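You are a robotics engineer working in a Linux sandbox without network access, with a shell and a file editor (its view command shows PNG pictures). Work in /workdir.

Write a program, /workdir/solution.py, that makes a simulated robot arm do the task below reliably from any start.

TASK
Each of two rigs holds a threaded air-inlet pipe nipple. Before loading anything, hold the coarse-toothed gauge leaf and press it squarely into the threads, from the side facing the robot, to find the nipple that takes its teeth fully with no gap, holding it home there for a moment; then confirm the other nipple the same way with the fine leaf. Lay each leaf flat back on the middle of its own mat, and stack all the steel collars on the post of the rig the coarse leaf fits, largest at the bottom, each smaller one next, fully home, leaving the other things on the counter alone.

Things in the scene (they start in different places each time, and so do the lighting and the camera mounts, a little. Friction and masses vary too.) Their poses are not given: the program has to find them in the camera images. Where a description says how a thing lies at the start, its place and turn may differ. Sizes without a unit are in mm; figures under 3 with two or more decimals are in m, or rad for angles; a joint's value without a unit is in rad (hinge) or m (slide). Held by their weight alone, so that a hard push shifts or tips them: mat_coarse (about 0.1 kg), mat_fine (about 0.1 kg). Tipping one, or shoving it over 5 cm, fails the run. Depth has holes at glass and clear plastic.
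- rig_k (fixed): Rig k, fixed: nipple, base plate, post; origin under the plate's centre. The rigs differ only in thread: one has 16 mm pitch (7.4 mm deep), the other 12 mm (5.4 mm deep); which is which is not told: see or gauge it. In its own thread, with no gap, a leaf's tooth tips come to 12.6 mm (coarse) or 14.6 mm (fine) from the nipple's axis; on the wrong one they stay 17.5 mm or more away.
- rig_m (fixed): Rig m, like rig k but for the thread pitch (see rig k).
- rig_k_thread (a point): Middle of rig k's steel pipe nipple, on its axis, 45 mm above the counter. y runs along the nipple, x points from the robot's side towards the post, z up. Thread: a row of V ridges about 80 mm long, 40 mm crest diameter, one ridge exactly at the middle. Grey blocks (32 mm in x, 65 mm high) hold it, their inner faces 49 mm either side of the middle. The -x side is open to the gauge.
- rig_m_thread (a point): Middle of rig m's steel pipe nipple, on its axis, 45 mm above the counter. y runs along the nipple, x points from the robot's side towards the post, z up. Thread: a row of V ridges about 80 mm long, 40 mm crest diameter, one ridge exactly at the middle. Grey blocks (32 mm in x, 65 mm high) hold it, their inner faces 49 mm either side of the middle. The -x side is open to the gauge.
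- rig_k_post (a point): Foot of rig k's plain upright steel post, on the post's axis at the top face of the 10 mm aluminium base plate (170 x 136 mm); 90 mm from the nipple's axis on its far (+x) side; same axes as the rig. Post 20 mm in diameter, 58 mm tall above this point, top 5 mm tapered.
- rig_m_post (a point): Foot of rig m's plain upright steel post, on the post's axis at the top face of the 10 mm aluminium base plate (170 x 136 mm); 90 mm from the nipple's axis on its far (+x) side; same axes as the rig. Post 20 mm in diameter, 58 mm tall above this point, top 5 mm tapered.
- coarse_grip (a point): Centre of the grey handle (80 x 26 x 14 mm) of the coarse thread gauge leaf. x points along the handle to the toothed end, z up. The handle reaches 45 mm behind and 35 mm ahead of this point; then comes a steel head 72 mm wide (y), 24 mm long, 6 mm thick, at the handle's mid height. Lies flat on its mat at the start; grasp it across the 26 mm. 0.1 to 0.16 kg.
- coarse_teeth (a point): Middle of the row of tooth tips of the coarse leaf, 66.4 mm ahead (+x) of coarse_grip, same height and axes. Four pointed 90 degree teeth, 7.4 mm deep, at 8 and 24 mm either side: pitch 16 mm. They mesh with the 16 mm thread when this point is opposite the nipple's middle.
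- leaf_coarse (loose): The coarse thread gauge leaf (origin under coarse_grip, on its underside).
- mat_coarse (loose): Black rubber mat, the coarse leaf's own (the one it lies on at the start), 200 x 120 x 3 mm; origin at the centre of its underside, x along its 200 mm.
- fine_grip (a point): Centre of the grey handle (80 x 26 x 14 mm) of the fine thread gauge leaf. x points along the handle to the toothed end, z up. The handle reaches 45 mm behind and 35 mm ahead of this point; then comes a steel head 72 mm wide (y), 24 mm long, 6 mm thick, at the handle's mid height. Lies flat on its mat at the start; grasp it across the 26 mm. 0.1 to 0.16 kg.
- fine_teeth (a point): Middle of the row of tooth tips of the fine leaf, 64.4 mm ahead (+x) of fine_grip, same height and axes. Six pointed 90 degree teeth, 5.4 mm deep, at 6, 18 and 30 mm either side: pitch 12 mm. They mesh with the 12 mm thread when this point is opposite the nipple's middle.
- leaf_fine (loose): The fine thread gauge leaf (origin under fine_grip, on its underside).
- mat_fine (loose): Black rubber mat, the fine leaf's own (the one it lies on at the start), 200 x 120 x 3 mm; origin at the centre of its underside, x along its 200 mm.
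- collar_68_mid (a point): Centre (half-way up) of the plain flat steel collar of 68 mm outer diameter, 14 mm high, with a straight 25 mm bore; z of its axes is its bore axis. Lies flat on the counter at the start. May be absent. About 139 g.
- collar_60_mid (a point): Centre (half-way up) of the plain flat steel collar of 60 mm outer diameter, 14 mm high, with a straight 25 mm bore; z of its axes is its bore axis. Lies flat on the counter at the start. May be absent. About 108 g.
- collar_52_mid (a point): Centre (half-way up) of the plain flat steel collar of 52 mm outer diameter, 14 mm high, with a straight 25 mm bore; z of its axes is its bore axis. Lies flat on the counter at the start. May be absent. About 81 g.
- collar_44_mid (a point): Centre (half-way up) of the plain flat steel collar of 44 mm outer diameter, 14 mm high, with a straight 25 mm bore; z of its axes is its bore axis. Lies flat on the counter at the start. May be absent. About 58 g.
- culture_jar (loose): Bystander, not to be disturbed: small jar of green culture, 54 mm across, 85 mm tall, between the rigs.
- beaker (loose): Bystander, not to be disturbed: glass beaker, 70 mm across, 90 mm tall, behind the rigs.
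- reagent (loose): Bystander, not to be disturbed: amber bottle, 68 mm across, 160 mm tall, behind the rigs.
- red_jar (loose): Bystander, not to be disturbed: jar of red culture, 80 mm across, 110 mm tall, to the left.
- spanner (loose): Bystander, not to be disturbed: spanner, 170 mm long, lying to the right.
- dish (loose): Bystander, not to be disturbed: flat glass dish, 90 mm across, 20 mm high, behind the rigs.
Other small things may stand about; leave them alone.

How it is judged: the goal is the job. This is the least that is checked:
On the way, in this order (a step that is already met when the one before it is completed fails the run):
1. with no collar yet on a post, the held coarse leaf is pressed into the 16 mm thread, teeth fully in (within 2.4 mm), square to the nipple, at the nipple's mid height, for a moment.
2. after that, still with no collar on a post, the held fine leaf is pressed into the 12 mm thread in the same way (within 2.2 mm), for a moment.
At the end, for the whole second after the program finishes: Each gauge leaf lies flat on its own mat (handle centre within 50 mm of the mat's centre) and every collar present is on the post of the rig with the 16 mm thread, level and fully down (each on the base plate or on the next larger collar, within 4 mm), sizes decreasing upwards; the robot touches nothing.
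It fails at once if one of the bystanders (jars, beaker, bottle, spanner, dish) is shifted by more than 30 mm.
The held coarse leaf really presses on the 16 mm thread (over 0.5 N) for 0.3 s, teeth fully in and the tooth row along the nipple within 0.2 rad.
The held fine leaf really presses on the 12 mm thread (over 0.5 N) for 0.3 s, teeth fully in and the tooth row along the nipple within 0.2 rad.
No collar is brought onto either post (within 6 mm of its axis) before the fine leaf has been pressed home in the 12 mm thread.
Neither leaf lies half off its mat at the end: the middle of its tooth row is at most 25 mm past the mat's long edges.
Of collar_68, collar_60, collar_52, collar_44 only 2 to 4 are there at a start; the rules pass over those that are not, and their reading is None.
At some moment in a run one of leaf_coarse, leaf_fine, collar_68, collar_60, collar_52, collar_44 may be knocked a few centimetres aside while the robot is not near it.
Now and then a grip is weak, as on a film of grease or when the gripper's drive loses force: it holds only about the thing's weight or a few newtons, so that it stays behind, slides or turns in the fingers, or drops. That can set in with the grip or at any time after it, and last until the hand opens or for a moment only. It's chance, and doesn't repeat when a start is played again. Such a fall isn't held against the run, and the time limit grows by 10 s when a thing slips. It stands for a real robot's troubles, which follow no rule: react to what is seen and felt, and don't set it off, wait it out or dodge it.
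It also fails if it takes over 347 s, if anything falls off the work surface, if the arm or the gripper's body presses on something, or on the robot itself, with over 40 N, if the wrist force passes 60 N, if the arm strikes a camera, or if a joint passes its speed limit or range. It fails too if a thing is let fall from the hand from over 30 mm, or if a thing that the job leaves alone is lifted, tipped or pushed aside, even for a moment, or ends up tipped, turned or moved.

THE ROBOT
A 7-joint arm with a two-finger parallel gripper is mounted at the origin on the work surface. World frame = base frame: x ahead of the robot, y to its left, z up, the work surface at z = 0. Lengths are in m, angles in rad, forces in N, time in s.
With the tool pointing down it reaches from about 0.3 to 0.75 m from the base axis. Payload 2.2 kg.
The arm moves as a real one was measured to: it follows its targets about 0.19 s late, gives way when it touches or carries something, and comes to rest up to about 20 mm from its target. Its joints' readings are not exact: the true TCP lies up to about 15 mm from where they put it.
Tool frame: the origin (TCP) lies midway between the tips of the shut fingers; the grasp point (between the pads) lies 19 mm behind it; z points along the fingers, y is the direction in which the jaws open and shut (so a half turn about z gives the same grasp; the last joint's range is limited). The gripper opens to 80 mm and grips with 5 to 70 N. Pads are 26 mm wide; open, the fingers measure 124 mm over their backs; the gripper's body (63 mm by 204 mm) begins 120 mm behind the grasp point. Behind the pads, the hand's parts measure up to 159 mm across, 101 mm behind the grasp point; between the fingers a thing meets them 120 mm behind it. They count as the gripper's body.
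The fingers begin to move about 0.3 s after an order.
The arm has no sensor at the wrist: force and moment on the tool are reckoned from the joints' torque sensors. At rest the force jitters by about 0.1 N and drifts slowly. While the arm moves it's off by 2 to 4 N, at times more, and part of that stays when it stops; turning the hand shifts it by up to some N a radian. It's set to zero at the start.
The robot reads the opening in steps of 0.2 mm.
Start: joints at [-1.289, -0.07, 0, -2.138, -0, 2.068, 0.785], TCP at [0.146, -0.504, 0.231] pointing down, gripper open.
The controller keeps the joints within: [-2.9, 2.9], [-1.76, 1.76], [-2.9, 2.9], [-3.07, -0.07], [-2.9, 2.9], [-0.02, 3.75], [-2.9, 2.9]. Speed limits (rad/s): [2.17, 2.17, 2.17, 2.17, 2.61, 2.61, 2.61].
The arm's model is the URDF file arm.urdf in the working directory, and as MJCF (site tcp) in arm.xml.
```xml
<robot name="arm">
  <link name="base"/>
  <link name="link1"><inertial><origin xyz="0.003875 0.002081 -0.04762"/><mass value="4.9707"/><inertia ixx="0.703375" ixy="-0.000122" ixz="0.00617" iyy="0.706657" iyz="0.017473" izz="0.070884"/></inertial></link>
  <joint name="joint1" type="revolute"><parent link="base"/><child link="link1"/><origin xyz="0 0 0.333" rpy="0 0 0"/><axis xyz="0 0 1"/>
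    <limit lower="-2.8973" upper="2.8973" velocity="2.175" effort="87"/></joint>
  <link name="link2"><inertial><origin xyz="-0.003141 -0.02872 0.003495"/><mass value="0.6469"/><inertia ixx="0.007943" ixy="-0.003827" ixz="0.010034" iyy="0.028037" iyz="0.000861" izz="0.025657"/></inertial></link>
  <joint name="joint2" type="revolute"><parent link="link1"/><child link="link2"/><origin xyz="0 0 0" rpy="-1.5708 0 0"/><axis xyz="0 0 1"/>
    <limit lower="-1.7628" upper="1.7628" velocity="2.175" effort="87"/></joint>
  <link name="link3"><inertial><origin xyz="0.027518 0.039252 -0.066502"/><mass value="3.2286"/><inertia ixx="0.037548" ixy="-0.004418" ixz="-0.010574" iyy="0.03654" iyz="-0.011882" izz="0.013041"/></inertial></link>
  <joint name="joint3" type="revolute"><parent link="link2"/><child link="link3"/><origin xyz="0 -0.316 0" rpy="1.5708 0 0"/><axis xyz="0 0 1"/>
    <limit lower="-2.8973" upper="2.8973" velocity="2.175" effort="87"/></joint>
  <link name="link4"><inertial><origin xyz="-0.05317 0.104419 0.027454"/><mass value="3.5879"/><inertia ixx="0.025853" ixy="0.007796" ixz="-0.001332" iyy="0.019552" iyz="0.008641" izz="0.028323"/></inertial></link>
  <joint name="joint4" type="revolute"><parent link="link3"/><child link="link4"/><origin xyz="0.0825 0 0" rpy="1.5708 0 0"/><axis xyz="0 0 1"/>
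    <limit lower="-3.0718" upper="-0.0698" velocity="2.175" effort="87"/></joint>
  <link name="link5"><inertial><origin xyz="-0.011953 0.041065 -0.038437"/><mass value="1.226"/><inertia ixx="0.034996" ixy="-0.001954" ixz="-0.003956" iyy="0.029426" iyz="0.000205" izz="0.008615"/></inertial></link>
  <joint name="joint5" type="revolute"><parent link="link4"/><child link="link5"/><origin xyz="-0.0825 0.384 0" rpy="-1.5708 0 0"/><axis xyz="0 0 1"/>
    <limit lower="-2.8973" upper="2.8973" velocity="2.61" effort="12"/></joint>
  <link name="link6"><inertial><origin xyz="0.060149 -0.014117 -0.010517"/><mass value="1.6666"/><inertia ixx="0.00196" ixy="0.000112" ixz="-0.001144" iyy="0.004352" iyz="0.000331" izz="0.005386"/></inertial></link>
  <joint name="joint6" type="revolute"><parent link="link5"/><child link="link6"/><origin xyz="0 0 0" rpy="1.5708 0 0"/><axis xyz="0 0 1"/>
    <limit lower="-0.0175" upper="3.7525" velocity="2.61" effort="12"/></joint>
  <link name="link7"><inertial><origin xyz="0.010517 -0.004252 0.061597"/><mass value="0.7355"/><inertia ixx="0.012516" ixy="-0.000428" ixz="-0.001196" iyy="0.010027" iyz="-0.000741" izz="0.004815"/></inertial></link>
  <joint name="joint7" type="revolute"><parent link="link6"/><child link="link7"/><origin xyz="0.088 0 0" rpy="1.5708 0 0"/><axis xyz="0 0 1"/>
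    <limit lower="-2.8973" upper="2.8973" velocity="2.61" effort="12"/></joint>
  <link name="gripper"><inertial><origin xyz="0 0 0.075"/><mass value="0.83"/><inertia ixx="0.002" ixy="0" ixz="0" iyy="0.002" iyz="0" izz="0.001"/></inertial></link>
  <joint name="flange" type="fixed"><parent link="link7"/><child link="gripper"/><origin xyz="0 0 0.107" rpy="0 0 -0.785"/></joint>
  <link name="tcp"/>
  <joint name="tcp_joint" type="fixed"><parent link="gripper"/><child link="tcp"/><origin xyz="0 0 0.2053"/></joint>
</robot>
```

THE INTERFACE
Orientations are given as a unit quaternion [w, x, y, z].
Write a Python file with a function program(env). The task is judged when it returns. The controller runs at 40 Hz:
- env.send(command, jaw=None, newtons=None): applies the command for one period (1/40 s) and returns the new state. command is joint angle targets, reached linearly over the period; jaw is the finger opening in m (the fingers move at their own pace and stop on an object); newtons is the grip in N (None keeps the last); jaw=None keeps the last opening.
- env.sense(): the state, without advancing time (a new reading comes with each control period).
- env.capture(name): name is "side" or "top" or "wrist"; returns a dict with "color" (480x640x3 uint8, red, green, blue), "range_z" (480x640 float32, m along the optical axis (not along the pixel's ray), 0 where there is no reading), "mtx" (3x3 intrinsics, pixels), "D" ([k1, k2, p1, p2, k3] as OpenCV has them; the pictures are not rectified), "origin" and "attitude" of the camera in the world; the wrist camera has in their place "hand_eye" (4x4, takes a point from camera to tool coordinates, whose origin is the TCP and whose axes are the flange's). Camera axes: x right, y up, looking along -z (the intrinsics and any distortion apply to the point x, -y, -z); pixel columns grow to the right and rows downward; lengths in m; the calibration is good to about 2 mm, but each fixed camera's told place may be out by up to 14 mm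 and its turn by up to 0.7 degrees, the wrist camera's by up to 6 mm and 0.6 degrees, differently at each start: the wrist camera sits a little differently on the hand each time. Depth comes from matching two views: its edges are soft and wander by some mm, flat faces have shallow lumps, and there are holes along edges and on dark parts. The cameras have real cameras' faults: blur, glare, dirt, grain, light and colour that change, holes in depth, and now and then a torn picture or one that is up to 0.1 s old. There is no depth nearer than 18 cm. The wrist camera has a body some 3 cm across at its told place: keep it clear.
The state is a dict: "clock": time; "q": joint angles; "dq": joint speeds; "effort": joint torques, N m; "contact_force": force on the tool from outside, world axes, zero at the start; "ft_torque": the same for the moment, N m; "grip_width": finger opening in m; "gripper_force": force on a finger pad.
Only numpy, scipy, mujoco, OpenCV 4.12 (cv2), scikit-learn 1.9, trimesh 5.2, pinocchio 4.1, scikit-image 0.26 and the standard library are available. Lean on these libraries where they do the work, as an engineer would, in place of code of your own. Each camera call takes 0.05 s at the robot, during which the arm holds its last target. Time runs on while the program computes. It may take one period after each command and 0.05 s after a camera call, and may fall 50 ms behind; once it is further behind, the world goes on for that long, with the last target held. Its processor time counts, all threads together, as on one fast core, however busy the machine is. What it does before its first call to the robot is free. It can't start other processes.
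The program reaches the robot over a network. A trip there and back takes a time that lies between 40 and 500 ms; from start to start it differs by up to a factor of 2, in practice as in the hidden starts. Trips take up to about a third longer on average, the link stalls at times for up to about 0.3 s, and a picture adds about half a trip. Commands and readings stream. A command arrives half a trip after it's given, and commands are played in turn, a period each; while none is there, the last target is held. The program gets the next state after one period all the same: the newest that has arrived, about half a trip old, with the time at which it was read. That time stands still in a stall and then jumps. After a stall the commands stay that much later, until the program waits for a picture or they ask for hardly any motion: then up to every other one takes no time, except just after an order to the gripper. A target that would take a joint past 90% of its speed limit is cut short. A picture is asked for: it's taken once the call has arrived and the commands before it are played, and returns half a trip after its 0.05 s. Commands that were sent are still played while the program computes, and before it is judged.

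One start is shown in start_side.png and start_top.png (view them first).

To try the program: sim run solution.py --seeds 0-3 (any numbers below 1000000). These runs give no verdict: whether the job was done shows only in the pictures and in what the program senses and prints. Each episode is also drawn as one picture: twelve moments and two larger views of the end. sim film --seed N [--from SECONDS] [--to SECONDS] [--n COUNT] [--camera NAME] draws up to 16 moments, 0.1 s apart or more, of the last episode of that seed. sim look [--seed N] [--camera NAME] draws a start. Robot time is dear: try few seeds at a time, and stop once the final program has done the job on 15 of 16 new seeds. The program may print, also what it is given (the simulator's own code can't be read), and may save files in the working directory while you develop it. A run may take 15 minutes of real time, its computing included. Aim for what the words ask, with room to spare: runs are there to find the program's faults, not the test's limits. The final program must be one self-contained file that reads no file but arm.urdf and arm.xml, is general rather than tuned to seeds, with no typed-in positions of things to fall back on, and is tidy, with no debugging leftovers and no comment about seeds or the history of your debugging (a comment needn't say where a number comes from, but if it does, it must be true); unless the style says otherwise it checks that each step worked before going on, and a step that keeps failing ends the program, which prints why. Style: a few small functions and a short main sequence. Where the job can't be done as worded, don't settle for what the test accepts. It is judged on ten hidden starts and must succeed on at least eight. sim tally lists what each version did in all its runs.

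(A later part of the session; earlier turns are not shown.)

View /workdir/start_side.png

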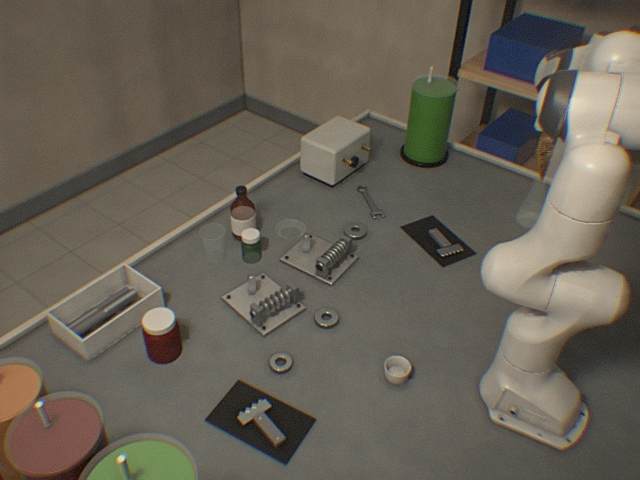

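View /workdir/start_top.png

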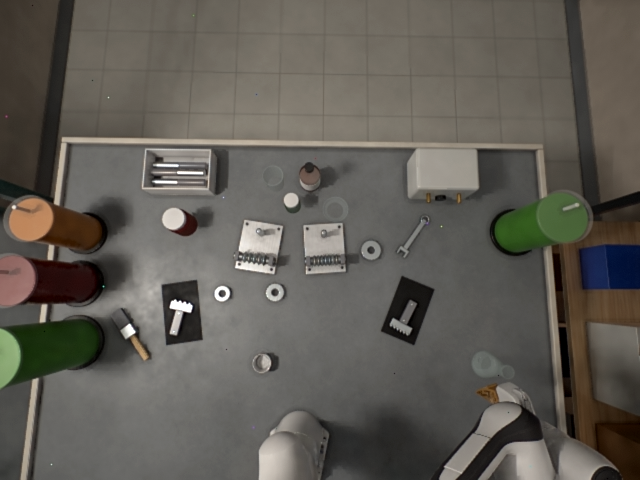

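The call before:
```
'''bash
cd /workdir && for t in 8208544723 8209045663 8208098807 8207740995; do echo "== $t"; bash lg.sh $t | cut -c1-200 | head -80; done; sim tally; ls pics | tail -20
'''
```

```text
== 8208544723
  11.6 pair ([413.9 389.9 3.0 0.500] [431.7 -299.8 3.0 3.011]) dt=0.0
  11.6 mats ([410.3 390.8 3.0 0.390] [399.9 -286.7 3.0 -0.022]) dt=0.0
  11.6 pair ([602.7 -114.3 0.0 0.033] [550.2 79.4 0.0 -0.045]) dt=0.0
  11.6 collars {0.068:[398.8 -156.2 -0.0 -0.000] 0.044:[430.0 157.7 -0.5 0.000]} dt=0.0
  17.6 tell_apart {coarse:(1 [556.2 86.4 0.0 -0.028]) fine:(0 [603.9 -111.0 0.0 0.039])} dt=6.1
  22.4 tell_apart {coarse:(1 [436.6 -296.5 3.0 3.019]) fine:(0 [411.3 392.6 3.0 0.507])} dt=4.8
  25.3 choose_grasp [8.0 0.0 4.5 0.000] dt=0.0
  25.3 choose_grasp room [20, 20, 20, 20, 20, 20, 20]
  32.4 settle None dt=0.8 [429.5 -302.5 28.7 3.017] [-1.7  2.3 -1.3] [ 2.6  4.4 -0.6] F [-4.5 -0.5 -2.2] 0.044 0.000
  35.0 settle None dt=1.8 [428.8 -301.5 6.4 3.017] [-1.1  1.3  1. ] [ 2.5  2.7 -0.6] F [-2.1 -1.3 -2.6] 0.044 0.000
  35.8 set_jaw 0.024 dt=0.9 [429.6 -301.8 7.7 3.017] [-1.8  1.6 -0.3] [ 3.7  4.9 -0.9] F [-4.9 -1.2 -2.3] 0.024 40.000
  37.0 in_hand [-5.7 -0.2 -5.0 0.003] dt=0.0
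  37.0 pick_up [-5.7 -0.2 -5.0 0.003] dt=14.7
  37.0 choose_entry (0.027 0.000) dt=0.0
  37.0 choose_entry room [20, 20, 20, 20, 20, 20, 20, 20, 20, 20, 20, 20, 20, 20, 20, 20, 20, 20, 20, 20, 20, 20, 20, 20, 20, 20, 20, 20, 20, 20, 20, 20, 20, 20, 20, 20, 
  43.5 in_hand [-5.9 0.0 -6.4 0.000] dt=0.0
  46.1 settle None dt=0.5 [456.3 91.5 42.7 -0.022] [ 0.1 -0.1  1.7] [-0.2 -1.7  0.5] F [-1.1  0.9 -1.4] 0.024 40.000
  46.3 in_hand [-5.9 -0.0 -4.5 0.000] dt=0.0
  48.8 settle None dt=2.1 [466.6 92.6 41.8 -0.027] [-0.7  0.1  0.7] [-1.1  0.2  2.2] F [-2.7  1.4 -2.5] 0.024 40.000
  55.2 press_home [-5.9 -0.2 -4.7 0.002] dt=18.1
  59.5 push True dt=1.4 [401.5 -286.7 7.4 -0.027] [-0.6  0.2 -3.7] [3.2 6.9 3.2] F [-4.7  4.   5.1] 0.024 40.000
  60.8 set_jaw 0.035 dt=1.1 [402.0 -286.7 5.4 -0.014] [-1.2  0.2  1. ] [ 6.  12.9 -8.9] F [-2.6  2.4  0.7] 0.035 0.700
  62.9 lay_on_mat None dt=7.7
  65.7 choose_grasp [8.0 0.0 4.5 0.000] dt=0.0
  65.7 choose_grasp room [20, 20, 20, 20, 20, 20, 20]
  69.5 settle None dt=0.8 [420.1 396.2 28.0 0.506] [-1.8  0.8 -0.5] [-0.4  0.9  5.2] F [-4.6  0.8 -1.7] 0.044 0.000
  71.5 settle None dt=1.1 [418.8 398.4 6.9 0.510] [-0.5 -1.3  0.6] [-1.7  0.2  0.4] F [-3.9  1.7  0.6] 0.044 0.000
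  72.4 set_jaw 0.024 dt=1.0 [418.9 398.4 6.9 0.510] [-0.6 -1.3  0.6] [-1.7  0.2  0.6] F [-4.2  2.  -0. ] 0.024 40.000
  73.5 in_hand [-9.1 -0.2 -3.5 0.006] dt=0.0
  73.5 pick_up [-9.1 -0.2 -3.5 0.006] dt=10.6
  73.5 choose_entry (0.010 -0.030) dt=0.0
  73.5 choose_entry room [17, 2, 9, 2, 2, 2, 2, 2, 1, 2, 1, 2, 1, 2, 20, 2, 13, 2, 6, 2, 2, 2, 1, 2, 1, 2, 1, 2, 20, 5, 17, 5, 10, 5, 5, 5, 2, 5, 2, 5, 1, 5]
  77.2 in_hand [-9.0 0.1 -4.7 0.002] dt=0.0
  79.6 settle None dt=0.3 [523.2 -145.0 41.3 0.024] [0.4 1.3 1.4] [ 1.7 -2.5  8. ] F [-0.5  0.5 -1.9] 0.024 40.000
  79.9 in_hand [-8.8 0.0 -4.2 0.003] dt=0.0
  82.2 settle None dt=1.2 [524.0 -113.8 42.8 0.037] [-0.7  0.5 -0.6] [1.7 2.7 1.3] F [-2.  4. -3.] 0.024 40.000
  87.7 press_home [-8.7 -0.1 -4.1 0.004] dt=14.2
  92.6 push True dt=1.4 [414.0 392.6 6.8 0.388] [-0.3 -0.3 -3.2] [-2.   6.5 -1.5] F [-5.1  1.1  4.7] 0.024 40.000
  93.8 set_jaw 0.035 dt=1.0 [415.0 391.1 5.1 0.384] [-1.2  1.2  0.7] [1.2 9.4 2. ] F [-4.3  1.8  1.6] 0.035 1.000
  95.8 lay_on_mat None dt=8.1
 106.6 collars {0.044:[377.2 200.5 -0.3 0.000] 0.068:[399.0 -155.8 -0.1 -0.000]} dt=0.0
 106.6 pair ([408.3 386.1 3.0 0.369] [390.0 -288.3 3.0 -0.044]) dt=0.0
 109.5 choose_grasp [0.0 0.0 4.5 -0.362] dt=0.0
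 109.5 choose_grasp room [20, 20, 20, 9, 6, 9, 14, 20, 20, 20, 20, 20, 20, 20, 20, 20, 20, 20, 20, 20, 20]
 113.2 settle None dt=0.7 [404.2 -150.6 23.3 -0.364] [-0.8  0.6  1.1] [-0.6 -1.1  1.6] F [ 0.5  2.1 -0.5] 0.080 0.000
 115.1 settle None dt=1.1 [404.5 -150.9 3.9 -0.363] [-1.1  0.9  0.5] [-0.   2.7  0.3] F [-2.7  1.8 -0.7] 0.080 0.000
 115.9 set_jaw 0.064 dt=0.8 [404.5 -150.9 3.9 -0.363] [-1.1  0.9  0.5] [-0.   2.7  0.4] F [-2.1  2.  -0. ] 0.064 40.000
 117.2 in_hand [-1.8 0.2 -4.3 0.362] dt=0.0
 117.2 pick_up [-1.8 0.2 -4.3 0.362] dt=10.6
 120.1 in_hand [-1.6 0.3 -4.3 0.000] dt=0.0
 123.0 settle None dt=2.4 [650.1 80.7 82.5 -0.032] [-1.2 -0.5 -0.1] [-0.5  2.9  0.6] F [-2.9  2.8 -2.9] 0.064 40.000
 123.3 in_hand [-1.7 0.1 -4.4 0.000] dt=0.0
 127.5 settle None dt=4.0 [649.5 80.3 76.4 -0.025] [-1.  0.  0.] [ 0.3  2.1 -0.5] F [-0.   2.  -2.4] 0.064 40.000
 128.4 push False dt=0.9 [646.3 81.0 65.0 -0.023] [ 2.3 -0.6 -0.6] [-0.8 -5.8 -2.2] F [-1.5  1.  -2.5] 0.064 40.000
 131.5 push True dt=3.0 [647.2 81.9 13.9 -0.025] [  1.3  -1.6 -10. ] [ 1.3  3.3 -0.8] F [-2.5  2.3  4.6] 0.064 40.000
 133.1 set_jaw 0.076 dt=1.0 [649.0 81.7 14.2 -0.026] [-0.4 -1.4 -1.5] [3.6 3.2 0.7] F [-2.8  2.1 -0.5] 0.076 0.000
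 134.2 thread_onto_post None dt=17.0
 135.2 check_stack None dt=1.1
 137.2 choose_grasp [0.0 0.0 4.5 0.500] dt=0.0
 137.2 choose_grasp room [20, 20, 20, 20, 20, 20, 20, 20, 20, 20, 20, 20, 20, 20, 20, 20, 20, 20, 20, 20, 20]
 140.8 settle None dt=0.5 [378.7 207.5 23.3 0.500] [-0.1  1.8  1.1] [ 1.1  0.1 -0.7] F [-2.7  1.8 -0.7] 0.062 0.000
 143.5 settle None dt=2.0 [379.8 211.5 3.9 0.502] [-1.2 -2.2  0.5] [-2.6  1.3 -1.8] F [-1.5  0.8 -0.1] 0.062 0.000
 144.4 set_jaw 0.040 dt=0.8 [379.8 211.5 3.9 0.501] [-1.2 -2.2  0.5] [-2.6  1.3 -1.8] F [-2.2  0.5 -0.1] 0.040 40.000
 145.7 in_hand [-2.5 0.0 -4.3 -0.500] dt=0.0
 145.7 pick_up [-2.5 0.0 -4.3 -0.500] dt=10.4
 148.5 in_hand [-2.6 0.1 -4.3 0.000] dt=0.0
 149.4 settle None dt=0.4 [650.8 81.4 82.3 -0.032] [-1.3 -1.2 -0.1] [-0.8  3.6  0.8] F [-1.8  2.  -2.2] 0.040 40.000
 149.7 in_hand [-2.5 0.3 -4.3 0.000] dt=0.0
 150.6 settle None dt=0.7 [648.9 79.7 77.2 -0.034] [ 0.7  0.3 -0.9] [-0.7 -0.  12.2] F [-1.3  2.7 -0.6] 0.040 40.000
 151.5 push False dt=0.9 [649.6 79.6 63.8 -0.021] [0.  0.4 0.5] [ 0.5 -0.3  0.1] F [-2.4  2.  -1.8] 0.040 40.000
 153.9 push True dt=2.4 [652.4 82.4 27.8 -0.023] [ -2.8  -2.4 -12.5] [-2.4 12.3  1.1] F [-4.7  0.8  5.6] 0.040 40.000
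 155.7 set_jaw 0.052 dt=1.0 [651.9 79.9 28.1 -0.027] [-2.3  0.1 -1.4] [4.  1.2 5.7] F [-2.1  1.1 -1.8] 0.052 0.000
 156.6 thread_onto_post None dt=11.0
 157.8 check_stack None dt=1.1
 169.5 collars {} dt=0.0
 169.5 pair ([406.0 382.5 3.0 0.381] [390.4 -288.0 3.0 -0.027]) dt=0.0
== 8209045663
  11.4 pair ([504.7 335.0 3.0 3.379] [510.1 -271.7 3.0 4.129]) dt=0.0
  11.4 mats ([532.7 332.5 3.0 0.130] [481.5 -301.6 3.0 0.520]) dt=0.0
  11.4 pair ([574.9 -85.8 0.0 0.115] [611.5 123.0 0.0 0.171]) dt=0.0
  11.4 collars {0.06:[419.3 73.1 0.0 0.000] 0.044:[382.3 -202.2 -0.8 0.000] 0.052000000000000005:[372.8 302.2 -0.2 0.000] 0.068:[447.5 -127.2 -0.1 0.000]} dt=0.0
  17.8 tell_apart {coarse:(1 [612.0 128.1 0.0 0.186]) fine:(0 [576.2 -82.0 0.0 0.122])} dt=6.4
  22.1 tell_apart {coarse:(1 [515.5 -269.0 3.0 4.127]) fine:(0 [502.9 336.5 3.0 3.380])} dt=4.4
  24.7 choose_grasp [8.0 0.0 4.5 0.000] dt=0.0
  24.7 choose_grasp room [20, 20, 20, 20, 20, 20, 20]
  29.8 settle None dt=0.7 [511.8 -278.1 28.3 -2.156] [-0.6 -0.2 -0.8] [-0.9  3.1  3.4] F [-1.6 -1.1  0.9] 0.044 0.000
  31.2 settle None dt=0.6 [510.4 -279.6 6.7 -2.150] [0.9 1.3 0.8] [ 3.2 -2.2 -1.7] F [ 0.2 -0.9  0.3] 0.044 0.000
  32.0 set_jaw 0.024 dt=0.8 [510.6 -279.1 6.6 -2.153] [0.6 0.8 0.9] [ 1.2 -0.7  1.2] F [-0.4 -0.2  0.7] 0.024 40.000
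  33.1 in_hand [-9.2 -0.1 -4.0 0.001] dt=0.0
  33.1 pick_up [-9.2 -0.1 -4.0 0.001] dt=11.0
  33.1 choose_entry (0.027 0.030) dt=0.0
  33.1 choose_entry room [0, 2, 0, 2, 1, 2, 2, 2, 9, 2, 19, 2, 20, 2, 0, 2, 0, 2, 1, 2, 2, 2, 10, 2, 19, 2, 20, 2, 0, 3, 0, 3, 1, 3, 3, 3, 9, 3, 17, 3, 20, 3]
  36.8 in_hand [-9.1 -0.0 -4.5 0.001] dt=0.0
  39.9 settle None dt=1.0 [514.4 143.3 42.9 0.184] [-2.9 -1.  -0.4] [-1.6  5.   0.4] F [-1.2  1.5 -1.2] 0.024 40.000
  40.0 in_hand [-9.2 -0.1 -3.6 0.003] dt=0.0
  41.9 settle None dt=0.7 [527.2 114.2 41.4 0.184] [-0.7  1.3  0.2] [ 1.  -0.1  0.8] F [-1.   2.9 -2.4] 0.024 40.000
  48.3 press_home [-9.1 -0.0 -3.9 0.001] dt=15.2
  53.0 push True dt=1.5 [486.0 -299.8 5.6 0.516] [-0.9  0.2 -4.2] [0.7 6.9 2.6] F [-3.7  1.1  4.9] 0.024 40.000
  54.2 set_jaw 0.035 dt=1.0 [485.6 -298.8 3.9 0.518] [-0.6 -0.8  0.7] [-2.3  7.5  0.6] F [-2.1  1.4  0.5] 0.035 0.800
  55.8 lay_on_mat None dt=7.5
  58.7 choose_grasp [8.0 0.0 4.5 0.000] dt=0.0
  58.7 choose_grasp room [20, 20, 20, 20, 20, 20, 20]
  64.5 settle None dt=0.5 [497.2 332.2 29.5 -2.898] [ 0.5 -1.4 -2. ] [-1.9  1.9 -0.6] F [-2.  -2.2  0.2] 0.044 0.000
  67.3 settle None dt=2.0 [500.6 331.3 7.0 -2.898] [-2.8 -0.5  0.5] [-1.1  4.  -0.6] F [-2.2 -1.9 -1.5] 0.044 0.000
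  68.4 set_jaw 0.024 dt=1.1 [500.7 331.4 7.3 -2.898] [-2.9 -0.6  0.3] [-1.3  4.4 -0.6] F [-3.7 -1.1 -1.2] 0.024 40.000
  69.5 in_hand [-4.9 0.1 -4.7 -0.002] dt=0.0
  69.5 pick_up [-4.9 0.1 -4.7 -0.002] dt=13.6
  69.5 choose_entry (0.025 0.000) dt=0.0
  69.5 choose_entry room [20, 20, 20, 20, 20, 20, 20, 20, 20, 20, 20, 20, 20, 20, 20, 20, 20, 20, 20, 20, 20, 20, 20, 20, 20, 20, 20, 20, 20, 20, 20, 20, 20, 20, 20, 20, 
  73.9 in_hand [-5.0 0.2 -3.9 -0.005] dt=0.0
  78.5 settle None dt=2.5 [479.9 -91.5 42.4 0.133] [-1.9 -1.5 -0.5] [-2.5  1.3 -5.7] F [-0.5  0.2 -2.3] 0.024 40.000
  78.8 in_hand [-4.9 0.3 -4.1 -0.009] dt=0.0
  80.5 settle None dt=1.4 [485.1 -91.7 41.8 0.135] [ 0.6 -0.2  0.3] [-0.2 -1.4 -0.3] F [-2.   1.6 -2.5] 0.024 40.000
  88.8 press_home [-5.4 0.2 -5.5 -0.010] dt=19.4
  93.3 push True dt=1.4 [532.9 332.3 7.7 0.140] [ 0.1  0.2 -3.2] [0.2 5.4 0.2] F [-4.6 -0.2  5.3] 0.024 40.000
  94.4 set_jaw 0.035 dt=0.9 [533.9 330.8 5.4 0.137] [-0.8  1.6  1.3] [2.8 4.6 2.9] F [-2.6  1.8  3.4] 0.035 0.600
  96.4 lay_on_mat None dt=7.6
 107.0 collars {0.06:[431.2 36.6 -0.4 0.000] 0.068:[447.1 -126.9 -0.2 0.000] 0.044:[386.2 -201.4 -0.6 -0.000] 0.052000000000000005:[373.0 302.5 -0.0 0.000]} dt=0.0
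 107.0 pair ([526.6 325.5 3.0 0.125] [476.3 -306.2 3.0 0.525]) dt=0.0
 110.1 choose_grasp [0.0 0.0 4.5 -0.267] dt=0.0
 110.1 choose_grasp room [20, 20, 20, 20, 20, 20, 20, 20, 20, 20, 20, 20, 20, 20, 20, 20, 20, 20, 20, 20, 20]
 113.9 settle None dt=0.9 [454.2 -122.6 24.8 -0.266] [-1.9  1.  -0.4] [ 1.5  3.1 -0.2] F [-1.5  1.4 -0.8] 0.080 0.000
 115.4 settle None dt=0.7 [451.7 -121.8 3.6 -0.268] [0.7 0.3 0.8] [-0.4 -0.7  0.9] F [0.7 1.1 0.2] 0.080 0.000
 116.2 set_jaw 0.064 dt=0.8 [452.0 -121.8 3.8 -0.266] [0.3 0.2 0.6] [ 0.1 -0.  -0.4] F [0.  1.8 0.8] 0.064 40.000
 117.3 in_hand [0.4 -0.4 -4.1 0.267] dt=0.0
 117.3 pick_up [0.4 -0.4 -4.1 0.267] dt=10.3
 120.5 in_hand [0.4 -0.2 -4.2 0.000] dt=0.0
 122.7 settle None dt=1.7 [703.0 141.7 82.4 0.186] [-1.7 -0.2 -0.2] [-2.2  2.5 -0.6] F [-1.2  2.8 -2.6] 0.064 40.000
 123.0 in_hand [0.4 -0.3 -4.2 0.000] dt=0.0
 125.6 settle None dt=2.4 [700.4 141.6 76.2 0.182] [ 0.5  0.1 -0. ] [-0.1  0.4  0.3] F [-1.9  1.7 -1.6] 0.064 40.000
 126.5 push False dt=0.9 [701.3 141.9 64.2 0.184] [-0.3 -0.2 -0. ] [ 0.1  0.1 -0.9] F [-1.4  1.7 -3.2] 0.064 40.000
 129.5 push True dt=3.0 [704.1 142.5 13.6 0.182] [ -3.1  -0.9 -10. ] [-2.  10.5  0.4] F [-4.4  1.2  4.2] 0.064 40.000
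 131.0 set_jaw 0.076 dt=0.8 [704.4 142.2 15.2 0.182] [-3.4 -0.6 -2.6] [0.5 3.6 1.1] F [-1.8  0.5 -0.7] 0.076 0.000
 132.0 thread_onto_post None dt=14.7
 133.3 check_stack None dt=1.3
 135.3 choose_grasp [0.0 0.0 4.5 0.096] dt=0.0
 135.3 choose_grasp room [2, 3, 11, 19, 20, 20, 20, 20, 20, 20, 20, 20, 20, 20, 19, 11, 3, 2, 1, 1, 9]
 138.8 settle None dt=0.7 [434.8 43.0 24.1 0.096] [-1.1  1.   0.4] [ 1.  -1.7 -0.1] F [-0.4  0.2 -0. ] 0.078 0.000
 140.3 settle None dt=0.7 [434.2 42.9 3.4 0.093] [-0.4  1.1  1. ] [-0.  -1.6  3.1] F [-1.7  1.6 -0.7] 0.078 0.000
 141.2 set_jaw 0.056 dt=0.8 [434.9 43.2 3.9 0.093] [-1.2  0.9  0.6] [-0.7  1.2  2.9] F [-3.   2.2 -2.3] 0.056 40.000
 142.2 in_hand [-1.0 -0.3 -4.2 -0.096] dt=0.0
 142.2 pick_up [-1.0 -0.3 -4.2 -0.096] dt=8.9
 145.1 in_hand [-1.2 -0.3 -4.3 -0.000] dt=0.0
 147.3 settle None dt=1.7 [704.6 142.6 82.4 0.189] [-1.6 -0.3 -0.1] [-0.1  2.9 -3.9] F [-2.4  2.5 -1.6] 0.056 40.000
 147.5 in_hand [-1.0 -0.1 -4.3 -0.000] dt=0.0
 151.8 settle None dt=4.0 [704.0 141.8 76.6 0.182] [-1.6 -0.1 -0.3] [-0.5  3.1  0.2] F [-1.4  1.2 -1.4] 0.056 40.000
 152.7 push False dt=0.9 [700.4 141.1 64.1 0.182] [2.1 0.6 0.2] [ 1.3 -6.1 -0.2] F [-0.4  1.1  0.4] 0.056 40.000
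 155.3 push True dt=2.6 [701.9 142.0 27.6 0.181] [  0.5  -0.3 -14.8] [-1.2  7.3  0.6] F [-2.6  1.3  7.5] 0.056 40.000
 156.9 set_jaw 0.068 dt=0.9 [701.7 141.6 28.0 0.181] [ 0.7  0.2 -1.5] [ 2.8 -5.9  1.4] F [-1.6  2.1 -2.5] 0.068 0.000
 157.9 thread_onto_post None dt=15.7
 158.9 check_stack None dt=1.0
 161.1 choose_grasp [0.0 0.0 4.5 0.691] dt=0.0
 161.1 choose_grasp room [20, 20, 20, 20, 20, 20, 20, 20, 20, 20, 20, 20, 20, 20, 20, 20, 20, 20, 20, 20, 20]
 164.2 settle None dt=0.6 [372.8 310.0 24.7 0.695] [-0.9 -0.2 -0.3] [ 2.2  1.  -3.7] F [-0.3  2.  -0.1] 0.070 0.000
 167.0 settle None dt=2.0 [374.9 310.9 3.7 0.692] [-3.  -1.   0.7] [-1.9  3.4 -0.7] F [-3.2  0.8 -1.1] 0.070 0.000
 168.1 set_jaw 0.048 dt=1.1 [374.3 311.6 3.7 0.694] [-2.4 -1.8  0.7] [-2.1  3.2 -2.3] F [-2.6  1.4 -0.7] 0.048 40.000
 169.3 in_hand [-3.6 -0.1 -4.4 -0.691] dt=0.0
== 8208098807
  11.6 pair ([385.3 -394.3 3.0 0.269] [407.5 487.2 3.0 0.605]) dt=0.0
  11.6 mats ([409.1 -398.4 3.0 0.130] [425.1 498.0 3.0 0.520]) dt=0.0
  11.6 pair ([564.5 121.2 0.0 -0.084] [618.2 -112.0 0.0 -0.003]) dt=0.0
  11.6 collars {0.06:[516.1 -243.0 -0.1 0.000] 0.068:[463.6 -32.8 -0.0 0.000] 0.044:[458.2 104.8 -0.3 -0.000]} dt=0.0
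  18.0 tell_apart {fine:(0 [567.0 126.8 0.0 -0.066]) coarse:(1 [621.8 -107.6 0.0 0.007])} dt=6.4
  23.5 tell_apart {fine:(0 [391.9 -393.4 3.0 0.296]) coarse:(1 [404.9 493.2 3.0 0.623])} dt=5.5
  24.8 choose_grasp [8.0 0.0 4.5 0.000] dt=0.0
  24.8 choose_grasp room [20, 20, 20, 20, 20, 20, 20]
  28.1 settle None dt=0.7 [413.2 497.9 27.7 0.626] [-1.2  1.  -0.4] [-1.   0.9  4. ] F [ 0.8 -2.5  1.4] 0.044 0.000
  30.9 settle None dt=2.0 [413.8 500.5 7.3 0.630] [-1.8 -1.5  0.1] [-3.6  2.4  0.3] F [ 1.3 -4.1  1.3] 0.044 0.000
  31.9 set_jaw 0.024 dt=1.0 [413.6 500.6 7.3 0.630] [-1.6 -1.7  0.1] [-3.7  2.3 -0. ] F [ 1.  -4.   0.9] 0.024 40.000
  33.2 in_hand [-10.4 -0.1 -4.6 0.004] dt=0.0
  33.2 pick_up [-10.4 -0.1 -4.6 0.004] dt=9.6
  33.2 choose_entry (0.027 0.000) dt=0.0
  33.2 choose_entry room [20, 20, 20, 20, 20, 20, 20, 20, 20, 20, 20, 20, 20, 20, 20, 20, 20, 20, 20, 20, 20, 20, 20, 20, 20, 20, 20, 20, 20, 20, 20, 20, 20, 20, 20, 20, 
  37.1 in_hand FAIL the coarse leaf sits askew in the fingers [519.7 -109.4 93.5 -0.004]
  37.4 press_home FAIL the coarse leaf sits askew in the fingers [519.7 -109.3 93.6 -0.004]
  42.2 push True dt=1.1 [411.7 498.9 12.0 0.629] [ 0.2  0.1 -2.1] [-2.1  3.7  1.5] F [-2.5 -6.   5.5] 0.019 40.000
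  43.4 set_jaw 0.031 dt=1.0 [411.7 497.5 8.2 0.628] [0.3 1.5 2.7] [2.3 3.  2.7] F [ 1.1 -2.8  0.9] 0.031 0.000
  45.4 empty_hand None dt=8.1
  55.2 collars {0.044:[457.7 105.3 -0.2 0.000] 0.06:[518.8 -241.2 0.2 -0.000] 0.068:[463.5 -33.0 -0.2 -0.000]} dt=0.0
  55.2 pair ([388.5 -394.5 3.0 0.292] [405.4 489.1 3.0 0.605]) dt=0.0
  60.1 choose_grasp [8.0 0.0 4.5 0.000] dt=0.0
  60.1 choose_grasp room [20, 20, 20, 20, 20, 20, 20]
  63.4 settle None dt=0.7 [411.0 497.4 27.6 0.622] [-0.8  0.4 -0.2] [-1.3  0.4  4.2] F [-0.7 -2.7 -0.2] 0.044 0.000
  66.2 settle None dt=2.0 [412.1 499.3 7.6 0.625] [-1.9 -1.5 -0.2] [-4.2  2.4  0.7] F [-0.  -4.2  0.2] 0.044 0.000
  67.2 set_jaw 0.021 dt=1.0 [411.5 499.8 7.6 0.626] [-1.2 -2.  -0.2] [-4.5  1.9 -0.3] F [ 1.6 -4.9  0.8] 0.021 40.000
  68.2 in_hand [-10.2 -0.1 -5.1 0.001] dt=0.0
  68.2 pick_up [-10.2 -0.1 -5.1 0.001] dt=12.9
  68.2 choose_entry (0.027 0.000) dt=0.0
  68.2 choose_entry room [20, 20, 20, 20, 20, 20, 20, 20, 20, 20, 20, 20, 20, 20, 20, 20, 20, 20, 20, 20, 20, 20, 20, 20, 20, 20, 20, 20, 20, 20, 20, 20, 20, 20, 20, 20, 
  72.3 in_hand [-10.2 -0.1 -5.7 0.004] dt=0.0
  74.7 settle None dt=0.3 [525.4 -108.2 42.7 0.007] [0.5 1.  1. ] [ 4.3 -2.1 -3.8] F [-0.9 -2.3 -0.2] 0.021 40.000
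  74.9 in_hand [-10.1 0.0 -5.3 0.002] dt=0.0
  76.8 settle None dt=1.5 [537.3 -106.3 43.4 0.003] [-1.3 -0.2 -0.2] [-0.9  1.7  3.2] F [-1. -3. -1.] 0.021 40.000
  83.1 press_home [-10.4 0.0 -5.6 -0.002] dt=14.9
  88.3 push True dt=1.5 [429.8 500.5 8.2 0.522] [ 0.   0.2 -5.6] [-1.2  5.2 -0.1] F [-1.9 -5.8  5.7] 0.021 40.000
  89.5 set_jaw 0.033 dt=1.0 [431.0 499.6 5.2 0.520] [-1.2  1.   2. ] [1.6 4.7 2.2] F [-0.5 -3.   0.5] 0.033 0.400
  91.5 lay_on_mat None dt=8.5
  95.8 choose_grasp [8.0 0.0 4.5 0.000] dt=0.0
  95.8 choose_grasp room [20, 20, 20, 20, 20, 20, 20]
 100.0 settle None dt=0.6 [398.3 -392.3 27.7 0.297] [-0.4 -0.3 -0.3] [ 0.8 -0.6 -0.7] F [ 1.3 -3.1  0.3] 0.044 0.000
 101.4 settle None dt=0.7 [398.6 -393.2 6.9 0.296] [-0.6  0.5  0.5] [ 0.4 -0.3 -0.2] F [ 0.2 -3.   0.4] 0.044 0.000
 102.3 set_jaw 0.021 dt=0.8 [398.8 -393.7 7.0 0.296] [-0.8  1.1  0.3] [1.8 0.9 0.5] F [ 1.7 -1.5 -1.9] 0.021 40.000
 103.3 in_hand [-8.2 0.3 -3.9 -0.004] dt=0.0
 103.3 pick_up [-8.2 0.3 -3.9 -0.004] dt=11.8
 103.3 choose_entry (0.025 0.000) dt=0.0
 103.3 choose_entry room [20, 20, 20, 20, 20, 20, 20, 20, 20, 20, 20, 20, 20, 20, 20, 20, 20, 20, 20, 20, 20, 20, 20, 20, 20, 20, 20, 20, 20, 20, 20, 20, 20, 20, 20, 20, 
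 106.9 in_hand [-8.2 -0.2 -5.8 0.000] dt=0.0
 109.8 settle None dt=0.8 [473.8 136.6 43.2 -0.067] [-2.1 -1.   0.6] [-0.5  2.2 -0.3] F [-1.5 -4.  -1.5] 0.021 40.000
 110.0 in_hand [-8.3 -0.1 -4.2 -0.001] dt=0.0
 112.7 settle None dt=2.4 [479.8 135.4 40.8 -0.063] [-0.9  0.6  1.4] [ 0.7 -1.3 -0. ] F [-2.3 -1.5 -0.7] 0.021 40.000
 119.1 press_home [-8.3 0.3 -3.7 -0.002] dt=15.8
 123.9 push True dt=1.3 [411.6 -398.0 6.7 0.131] [ 0.9 -0.3 -1.5] [0.2 5.2 0.4] F [-4.1 -0.1  5.7] 0.022 40.000
 124.9 set_jaw 0.034 dt=0.9 [412.8 -397.7 4.4 0.133] [-0.3 -0.5  1.3] [-1.8  6.5 -1.3] F [-0.7 -1.9  1.3] 0.034 0.500
 126.6 lay_on_mat None dt=7.5
 136.9 collars {0.06:[517.6 -244.7 -0.2 -0.000] 0.068:[463.7 -33.3 -0.2 -0.000] 0.044:[457.4 104.8 -0.6 -0.000]} dt=0.0
 136.9 pair ([422.3 490.1 3.0 0.524] [398.2 -399.2 3.0 0.094]) dt=0.0
 140.1 choose_grasp [0.0 0.0 4.5 -0.063] dt=0.0
 140.1 choose_grasp room [20, 20, 20, 20, 20, 20, 20, 20, 20, 20, 20, 20, 20, 20, 20, 20, 20, 20, 20, 20, 20]
 143.6 settle None dt=0.7 [466.4 -28.4 24.4 -0.067] [-1.   1.2  0. ] [ 0.4 -0.1  3.3] F [-0.6 -1.6 -0.1] 0.080 0.000
 145.1 settle None dt=0.7 [465.9 -27.6 3.5 -0.064] [-0.5  0.3  1. ] [-0.4 -1.   0.6] F [-2.7 -3.6  1.7] 0.080 0.000
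 146.0 set_jaw 0.062 dt=0.9 [466.7 -27.3 3.9 -0.064] [-1.3  0.1  0.5] [-0.8  2.   0.6] F [-1.5 -2.7  1.2] 0.062 40.000
 147.1 in_hand [-1.4 0.2 -4.3 0.063] dt=0.0
 147.1 pick_up [-1.4 0.2 -4.3 0.063] dt=10.2
 150.1 in_hand [-1.3 0.1 -4.3 0.000] dt=0.0
 152.6 settle None dt=2.0 [715.1 -110.9 83.1 0.012] [-1.7  1.  -0.7] [ 2.3  4.4 -5.3] F [ 0.7 -1.8 -1.7] 0.062 40.000
 152.9 in_hand [-1.2 0.2 -4.4 0.000] dt=0.0
 154.9 settle None dt=1.8 [712.2 -110.2 76.1 0.006] [0.9 0.4 0.2] [ 1.  -0.5  0.4] F [-0.4 -1.  -0.2] 0.062 40.000
 155.8 push False dt=0.9 [712.7 -110.4 63.9 0.006] [0.5 0.7 0.4] [ 1.7 -0.6  0.8] F [-0.5 -2.9 -1.6] 0.062 40.000
 158.8 push True dt=3.0 [713.9 -111.4 13.8 0.006] [-0.8  1.7 -9.4] [0.6 7.2 0.3] F [-1.9  0.1  5.4] 0.062 40.000
 160.3 set_jaw 0.074 dt=0.8 [715.1 -111.0 15.0 0.007] [-1.9  1.3 -2.3] [-1.1  3.5 -0.4] F [-2.3 -1.7 -0.3] 0.074 0.000
 161.3 thread_onto_post None dt=14.3
 162.6 check_stack None dt=1.3
 164.4 choose_grasp [0.0 0.0 4.5 -0.433] dt=0.0
 164.4 choose_grasp room [20, 20, 20, 20, 20, 20, 20, 20, 20, 20, 20, 20, 20, 20, 20, 20, 20, 20, 20, 20, 20]
 167.9 settle None dt=0.6 [522.5 -240.7 25.0 -0.435] [-0.2  1.  -0.6] [0.8 0.  2.1] F [-0.4 -2.   0.8] 0.078 0.000
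 169.4 settle None dt=0.7 [522.6 -240.6 4.0 -0.433] [-0.2  1.   0.4] [ 1.1 -0.1 -0.3] F [ 0.1 -1.9  0.3] 0.078 0.000
 170.2 set_jaw 0.053 dt=0.8 [522.8 -240.7 4.1 -0.433] [-0.4  1.1  0.3] [1.3 0.7 0.3] F [-0.8 -1.   0.5] 0.053 40.000
 171.3 in_hand [-0.8 0.3 -4.3 0.433] dt=0.0
== 8207740995
  11.5 pair ([468.8 -345.1 3.0 5.645] [457.3 387.0 3.0 3.606]) dt=0.0
  11.5 mats ([464.2 -365.3 3.0 -0.152] [431.4 376.9 3.0 0.260]) dt=0.0
  11.5 pair ([579.3 -162.8 0.0 0.045] [625.9 79.2 0.0 -0.145]) dt=0.0
  11.5 collars {0.052000000000000005:[419.9 -153.7 0.0 0.000] 0.044:[466.7 266.4 -0.5 -0.000]} dt=0.0
  18.0 tell_apart {coarse:(1 [626.7 82.3 0.0 -0.135]) fine:(0 [581.0 -159.2 0.0 0.057])} dt=6.5
  22.8 tell_apart {coarse:(0 [471.3 -342.5 3.0 5.651]) fine:(1 [456.0 389.3 3.0 3.619])} dt=4.8
  25.8 choose_grasp [8.0 0.0 4.5 0.000] dt=0.0
  25.8 choose_grasp room [20, 20, 20, 20, 20, 20, 20]
  29.1 settle None dt=0.7 [478.3 -349.2 27.6 -0.634] [ 0.3  1.3 -0.2] [0.6 0.8 8.1] F [-3.   1.1  1.9] 0.044 0.000
  31.9 settle None dt=2.0 [481.6 -350.6 7.9 -0.622] [-2.9  2.7 -0.5] [ 4.3  4.1 -4. ] F [-5.4  1.3  1.5] 0.044 0.000
  32.9 set_jaw 0.024 dt=1.0 [479.4 -349.0 6.0 -0.623] [-0.7  1.1  1.4] [ 1.4  0.5 -3.4] F [-3.9  1.9  1. ] 0.024 40.000
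  34.0 in_hand [-9.1 0.1 -3.4 -0.003] dt=0.0
  34.0 pick_up [-9.1 0.1 -3.4 -0.003] dt=11.2
  34.0 choose_entry (0.019 -0.030) dt=0.0
  34.0 choose_entry room [2, 0, 1, 0, 0, 0, 0, 0, 0, 0, 0, 0, 0, 0, 3, 0, 1, 0, 0, 0, 0, 0, 0, 0, 0, 0, 0, 0, 3, 0, 0, 0, 0, 0, 0, 0, 0, 0, 0, 0, 0, 0]
  37.4 in_hand [-8.9 0.4 -4.8 -0.010] dt=0.0
  39.9 settle None dt=0.5 [533.9 65.8 41.1 -0.125] [0.4 0.4 1.7] [ 0.2 -2.2  0.3] F [-5.5  0.6  0.9] 0.024 40.100
  40.2 in_hand [-8.9 0.2 -3.5 -0.006] dt=0.0
  42.7 settle None dt=1.4 [541.1 97.9 41.4 -0.128] [-1.4 -1.2  0. ] [0.1 1.6 0.6] F [-3.2 -0.5 -0.7] 0.024 40.000
  49.1 press_home [-8.9 0.3 -3.6 -0.008] dt=15.1
  53.7 push True dt=1.4 [467.6 -365.6 6.2 -0.145] [ 0.5 -0.5 -4.2] [1.7 4.9 1.7] F [-5.3  2.1  5.1] 0.024 40.000
  55.0 set_jaw 0.035 dt=1.1 [468.6 -366.0 4.3 -0.144] [-0.6 -0.1  0.9] [-1.6  9.7  0.3] F [-5.5  2.   2.5] 0.035 0.800
  57.1 lay_on_mat None dt=8.0
  60.3 choose_grasp [8.0 0.0 4.5 0.000] dt=0.0
  60.3 choose_grasp room [20, 20, 20, 20, 20, 20, 20]
  66.5 settle None dt=0.7 [455.2 380.3 28.9 -2.662] [-2.2  2.3 -1.5] [ 4.   6.1 -4.8] F [-1.5 -1.5 -0.4] 0.044 0.000
  69.3 settle None dt=2.0 [455.0 385.0 7.5 -2.666] [-2.  -2.4 -0. ] [-4.3  3.5 -0.5] F [ 0.7 -1.7  0.9] 0.044 0.000
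  70.2 set_jaw 0.024 dt=0.8 [453.9 384.1 6.5 -2.666] [-0.8 -1.5  0.9] [-2.6  1.4 -0.5] F [-1.5 -1.3  1.8] 0.024 40.000
  71.3 in_hand [-6.7 0.2 -3.8 0.000] dt=0.0
  71.3 pick_up [-6.7 0.2 -3.8 0.000] dt=14.2
  71.3 choose_entry (0.025 0.000) dt=0.0
  71.3 choose_entry room [20, 20, 20, 20, 20, 20, 20, 20, 20, 20, 20, 20, 20, 20, 20, 20, 20, 20, 20, 20, 20, 20, 20, 20, 20, 20, 20, 20, 20, 20, 20, 20, 20, 20, 20, 20, 
  76.1 in_hand [-7.0 0.2 -4.0 -0.003] dt=0.0
  79.5 settle None dt=1.4 [486.2 -164.4 40.4 0.065] [-2.8  0.4  1.6] [ 1.2  4.1 -3.7] F [-5.   1.  -0.7] 0.024 40.000
  79.8 in_hand [-6.9 0.3 -3.6 -0.001] dt=0.0
  82.7 settle None dt=2.5 [491.5 -164.2 41.4 0.059] [0.3 0.7 0.1] [ 0.6 -1.   2. ] F [-4.1  0.6 -0.9] 0.024 40.000
  88.8 press_home [-6.9 0.2 -3.9 -0.004] dt=17.5
  93.8 push True dt=1.5 [434.0 377.7 6.5 0.265] [-0.7 -0.5 -5.1] [-2.8  9.4 -1.5] F [-8.5 -0.7  6.4] 0.024 40.000
  95.2 set_jaw 0.035 dt=1.1 [434.6 377.0 4.2 0.261] [-1.3  0.2  1.3] [ 0.2 11.6  2.5] F [-4.9 -0.   3.3] 0.035 0.900
  96.9 lay_on_mat None dt=8.1
 107.8 collars {0.044:[465.6 264.3 -0.3 -0.000] 0.052000000000000005:[419.8 -153.3 -0.2 -0.000]} dt=0.0
 107.8 pair ([428.0 370.8 3.0 0.244] [456.6 -364.7 3.0 6.140]) dt=0.0
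 110.5 choose_grasp [0.0 0.0 4.5 -0.340] dt=0.0
 110.5 choose_grasp room [20, 20, 20, 20, 20, 20, 20, 20, 20, 20, 20, 20, 20, 20, 20, 20, 20, 20, 20, 20, 20]
 113.9 settle None dt=0.6 [426.2 -149.9 23.5 -0.341] [-0.4  1.2  0.9] [-0.1 -0.9  1.3] F [-4.6  1.8  0.5] 0.070 0.000
 115.5 settle None dt=0.8 [426.3 -149.0 3.4 -0.342] [-0.5  0.3  1. ] [-1.  -0.6  1.9] F [-3.8  0.   1.1] 0.070 0.000
 116.3 set_jaw 0.048 dt=0.8 [427.2 -148.9 3.9 -0.340] [-1.4  0.2  0.5] [-0.4  2.4  0.3] F [-5.3  2.   1.7] 0.048 40.000
 117.6 in_hand [-2.4 -0.1 -4.9 0.340] dt=0.0
 117.6 pick_up [-2.4 -0.1 -4.9 0.340] dt=9.8
 121.1 in_hand [-2.5 0.0 -4.9 -0.000] dt=0.0
 124.9 settle None dt=3.3 [717.8 68.0 83.0 -0.136] [ 1.2 -1.2 -0.1] [-1.4 -2.1  1.2] F [-3.3  2.3  0.2] 0.048 40.000
 125.3 in_hand [-2.7 0.2 -5.0 -0.000] dt=0.0
 128.6 settle None dt=3.0 [719.0 67.1 77.3 -0.133] [ 0.1 -0.  -0.3] [-0.3  1.7 -0.4] F [-4.1  0.   0.6] 0.048 40.000
 129.5 push False dt=0.9 [717.8 69.2 65.8 -0.131] [ 1.3 -2.1 -0.8] [-2.7 -4.4 -2.8] F [-4.6 -0.4  0.5] 0.048 40.000
 132.7 push True dt=3.2 [720.0 70.1 14.2 -0.133] [ -0.9  -3.  -12.8] [ 0.1  8.9 -0.5] F [-6.   0.2  7.6] 0.048 40.000
 134.4 set_jaw 0.060 dt=1.0 [720.8 68.9 15.8 -0.136] [-1.7 -1.8 -2.7] [4.8 2.1 2.3] F [-4.8 -0.4  0.6] 0.060 0.000
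 135.4 thread_onto_post None dt=17.8
 136.6 check_stack None dt=1.2
 138.6 choose_grasp [0.0 0.0 4.5 0.525] dt=0.0
 138.6 choose_grasp room [20, 20, 20, 20, 20, 20, 20, 20, 20, 20, 20, 20, 20, 20, 20, 20, 20, 20, 20, 20, 20]
 142.0 settle None dt=0.7 [467.3 271.3 24.5 0.527] [-1.   0.6 -0.1] [ 0.8  1.2 -1.9] F [-4.8 -1.4  0.1] 0.062 0.000
 143.5 settle None dt=0.7 [466.5 272.3 3.3 0.524] [-0.2 -0.5  1.1] [-0.1 -0.3  1.8] F [-5.  -1.4  0.6] 0.062 0.000
 144.3 set_jaw 0.040 dt=0.9 [466.7 272.3 3.3 0.524] [-0.3 -0.4  1.1] [-0.3  0.1  1.9] F [-5.  -1.5 -0.2] 0.040 40.000
 145.4 in_hand [-1.0 0.1 -3.9 -0.525] dt=0.0
 145.4 pick_up [-1.0 0.1 -3.9 -0.525] dt=8.8
 148.6 in_hand [-0.6 -0.2 -4.0 0.000] dt=0.0
 149.7 settle None dt=0.5 [718.2 67.1 82.2 -0.143] [-1.3  0.3 -0.2] [-0.4  4.1  6.6] F [-4.2  0.6  0.4] 0.040 40.000
 149.9 in_hand [-0.9 -0.2 -4.0 0.000] dt=0.0
 150.9 settle None dt=0.8 [716.5 66.7 76.9 -0.141] [ 0.6  0.9 -0.9] [ 1.9 -1.9  5.1] F [-4.3  0.9  0.7] 0.040 40.000
 151.8 push False dt=0.9 [717.8 68.5 67.0 -0.137] [-0.6 -1.  -3.1] [-1.1  1.8  0.5] F [-3.9 -0.5  0.3] 0.040 40.000
 154.5 push True dt=2.7 [718.6 70.2 27.1 -0.137] [ -1.4  -2.7 -16.6] [-0.5  7.5  0.7] F [-5.7 -1.8  7.4] 0.040 40.000
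 156.5 set_jaw 0.052 dt=1.1 [718.4 67.4 27.6 -0.143] [-1.2  0.2 -1.6] [ 4.4 -0.9  6.5] F [-4.9  0.9 -0.6] 0.052 0.000
 157.4 thread_onto_post None dt=12.0
 158.6 check_stack None dt=1.1
 170.7 collars {} dt=0.0
 170.7 pair ([456.3 -365.0 3.0 6.131] [427.8 369.5 3.0 0.240]) dt=0.0
version 1, probe.py: 2 runs, on seeds 1-2; peak wrist force 2 N, highest fall 0 mm, largest shift of a thing to be left alone 0 mm
version 2, probe2.py: 1 runs, on seeds 3; peak wrist force 2 N, highest fall 0 mm, largest shift of a thing to be left alone 0 mm
version 3, probe3.py: 1 runs, on seeds 3; peak wrist force 2 N, highest fall 0 mm, largest shift of a thing to be left alone 0 mm
version 4, probe4.py: 6 runs, on seeds 3-8; peak wrist force 2 N, highest fall 0 mm, largest shift of a thing to be left alone 0 mm
version 5, dbg.py: 1 runs, on seeds 1; peak wrist force 13 N, highest fall 0 mm, largest shift of a thing to be left alone 0 mm
version 6, dbg.py: 1 runs, on seeds 1; peak wrist force 13 N, highest fall 0 mm, largest shift of a thing to be left alone 0 mm
version 7, dbg.py: 4 runs, on seeds 2-5; peak wrist force 14 N, highest fall 0 mm, largest shift of a thing to be left alone 3 mm
version 8, dbg.py: 4 runs, on seeds 4,6-8; peak wrist force 13 N, highest fall 0 mm, largest shift of a thing to be left alone 0 mm
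version 9, inj_11.py: 1 runs, on seeds 11; peak wrist force 14 N, highest fall 49 mm, largest shift of a thing to be left alone 0 mm
version 10, inj_10.py: 1 runs, on seeds 10; peak wrist force 13 N, highest fall 36 mm, largest shift of a thing to be left alone 0 mm
version 11, inj_9.py: 1 runs, on seeds 9; peak wrist force 12 N, highest fall 31 mm, largest shift of a thing to be left alone 26 mm
version 12, dbg.py: 4 runs, on seeds 9,103,109,113; peak wrist force 14 N, highest fall 0 mm, largest shift of a thing to be left alone 33 mm
The program as it stands hasn't run.
look_33.png
look_34.png
look_35.png
look_36.png
look_37.png
look_38.png
look_39.png
look_4.png
look_40.png
look_41.png
look_42.png
look_43.png
look_5.png
look_6.png
look_7.png
look_8.png
look_9.png
part_0_7.png
part_1_9.png
part_2_9.png
```

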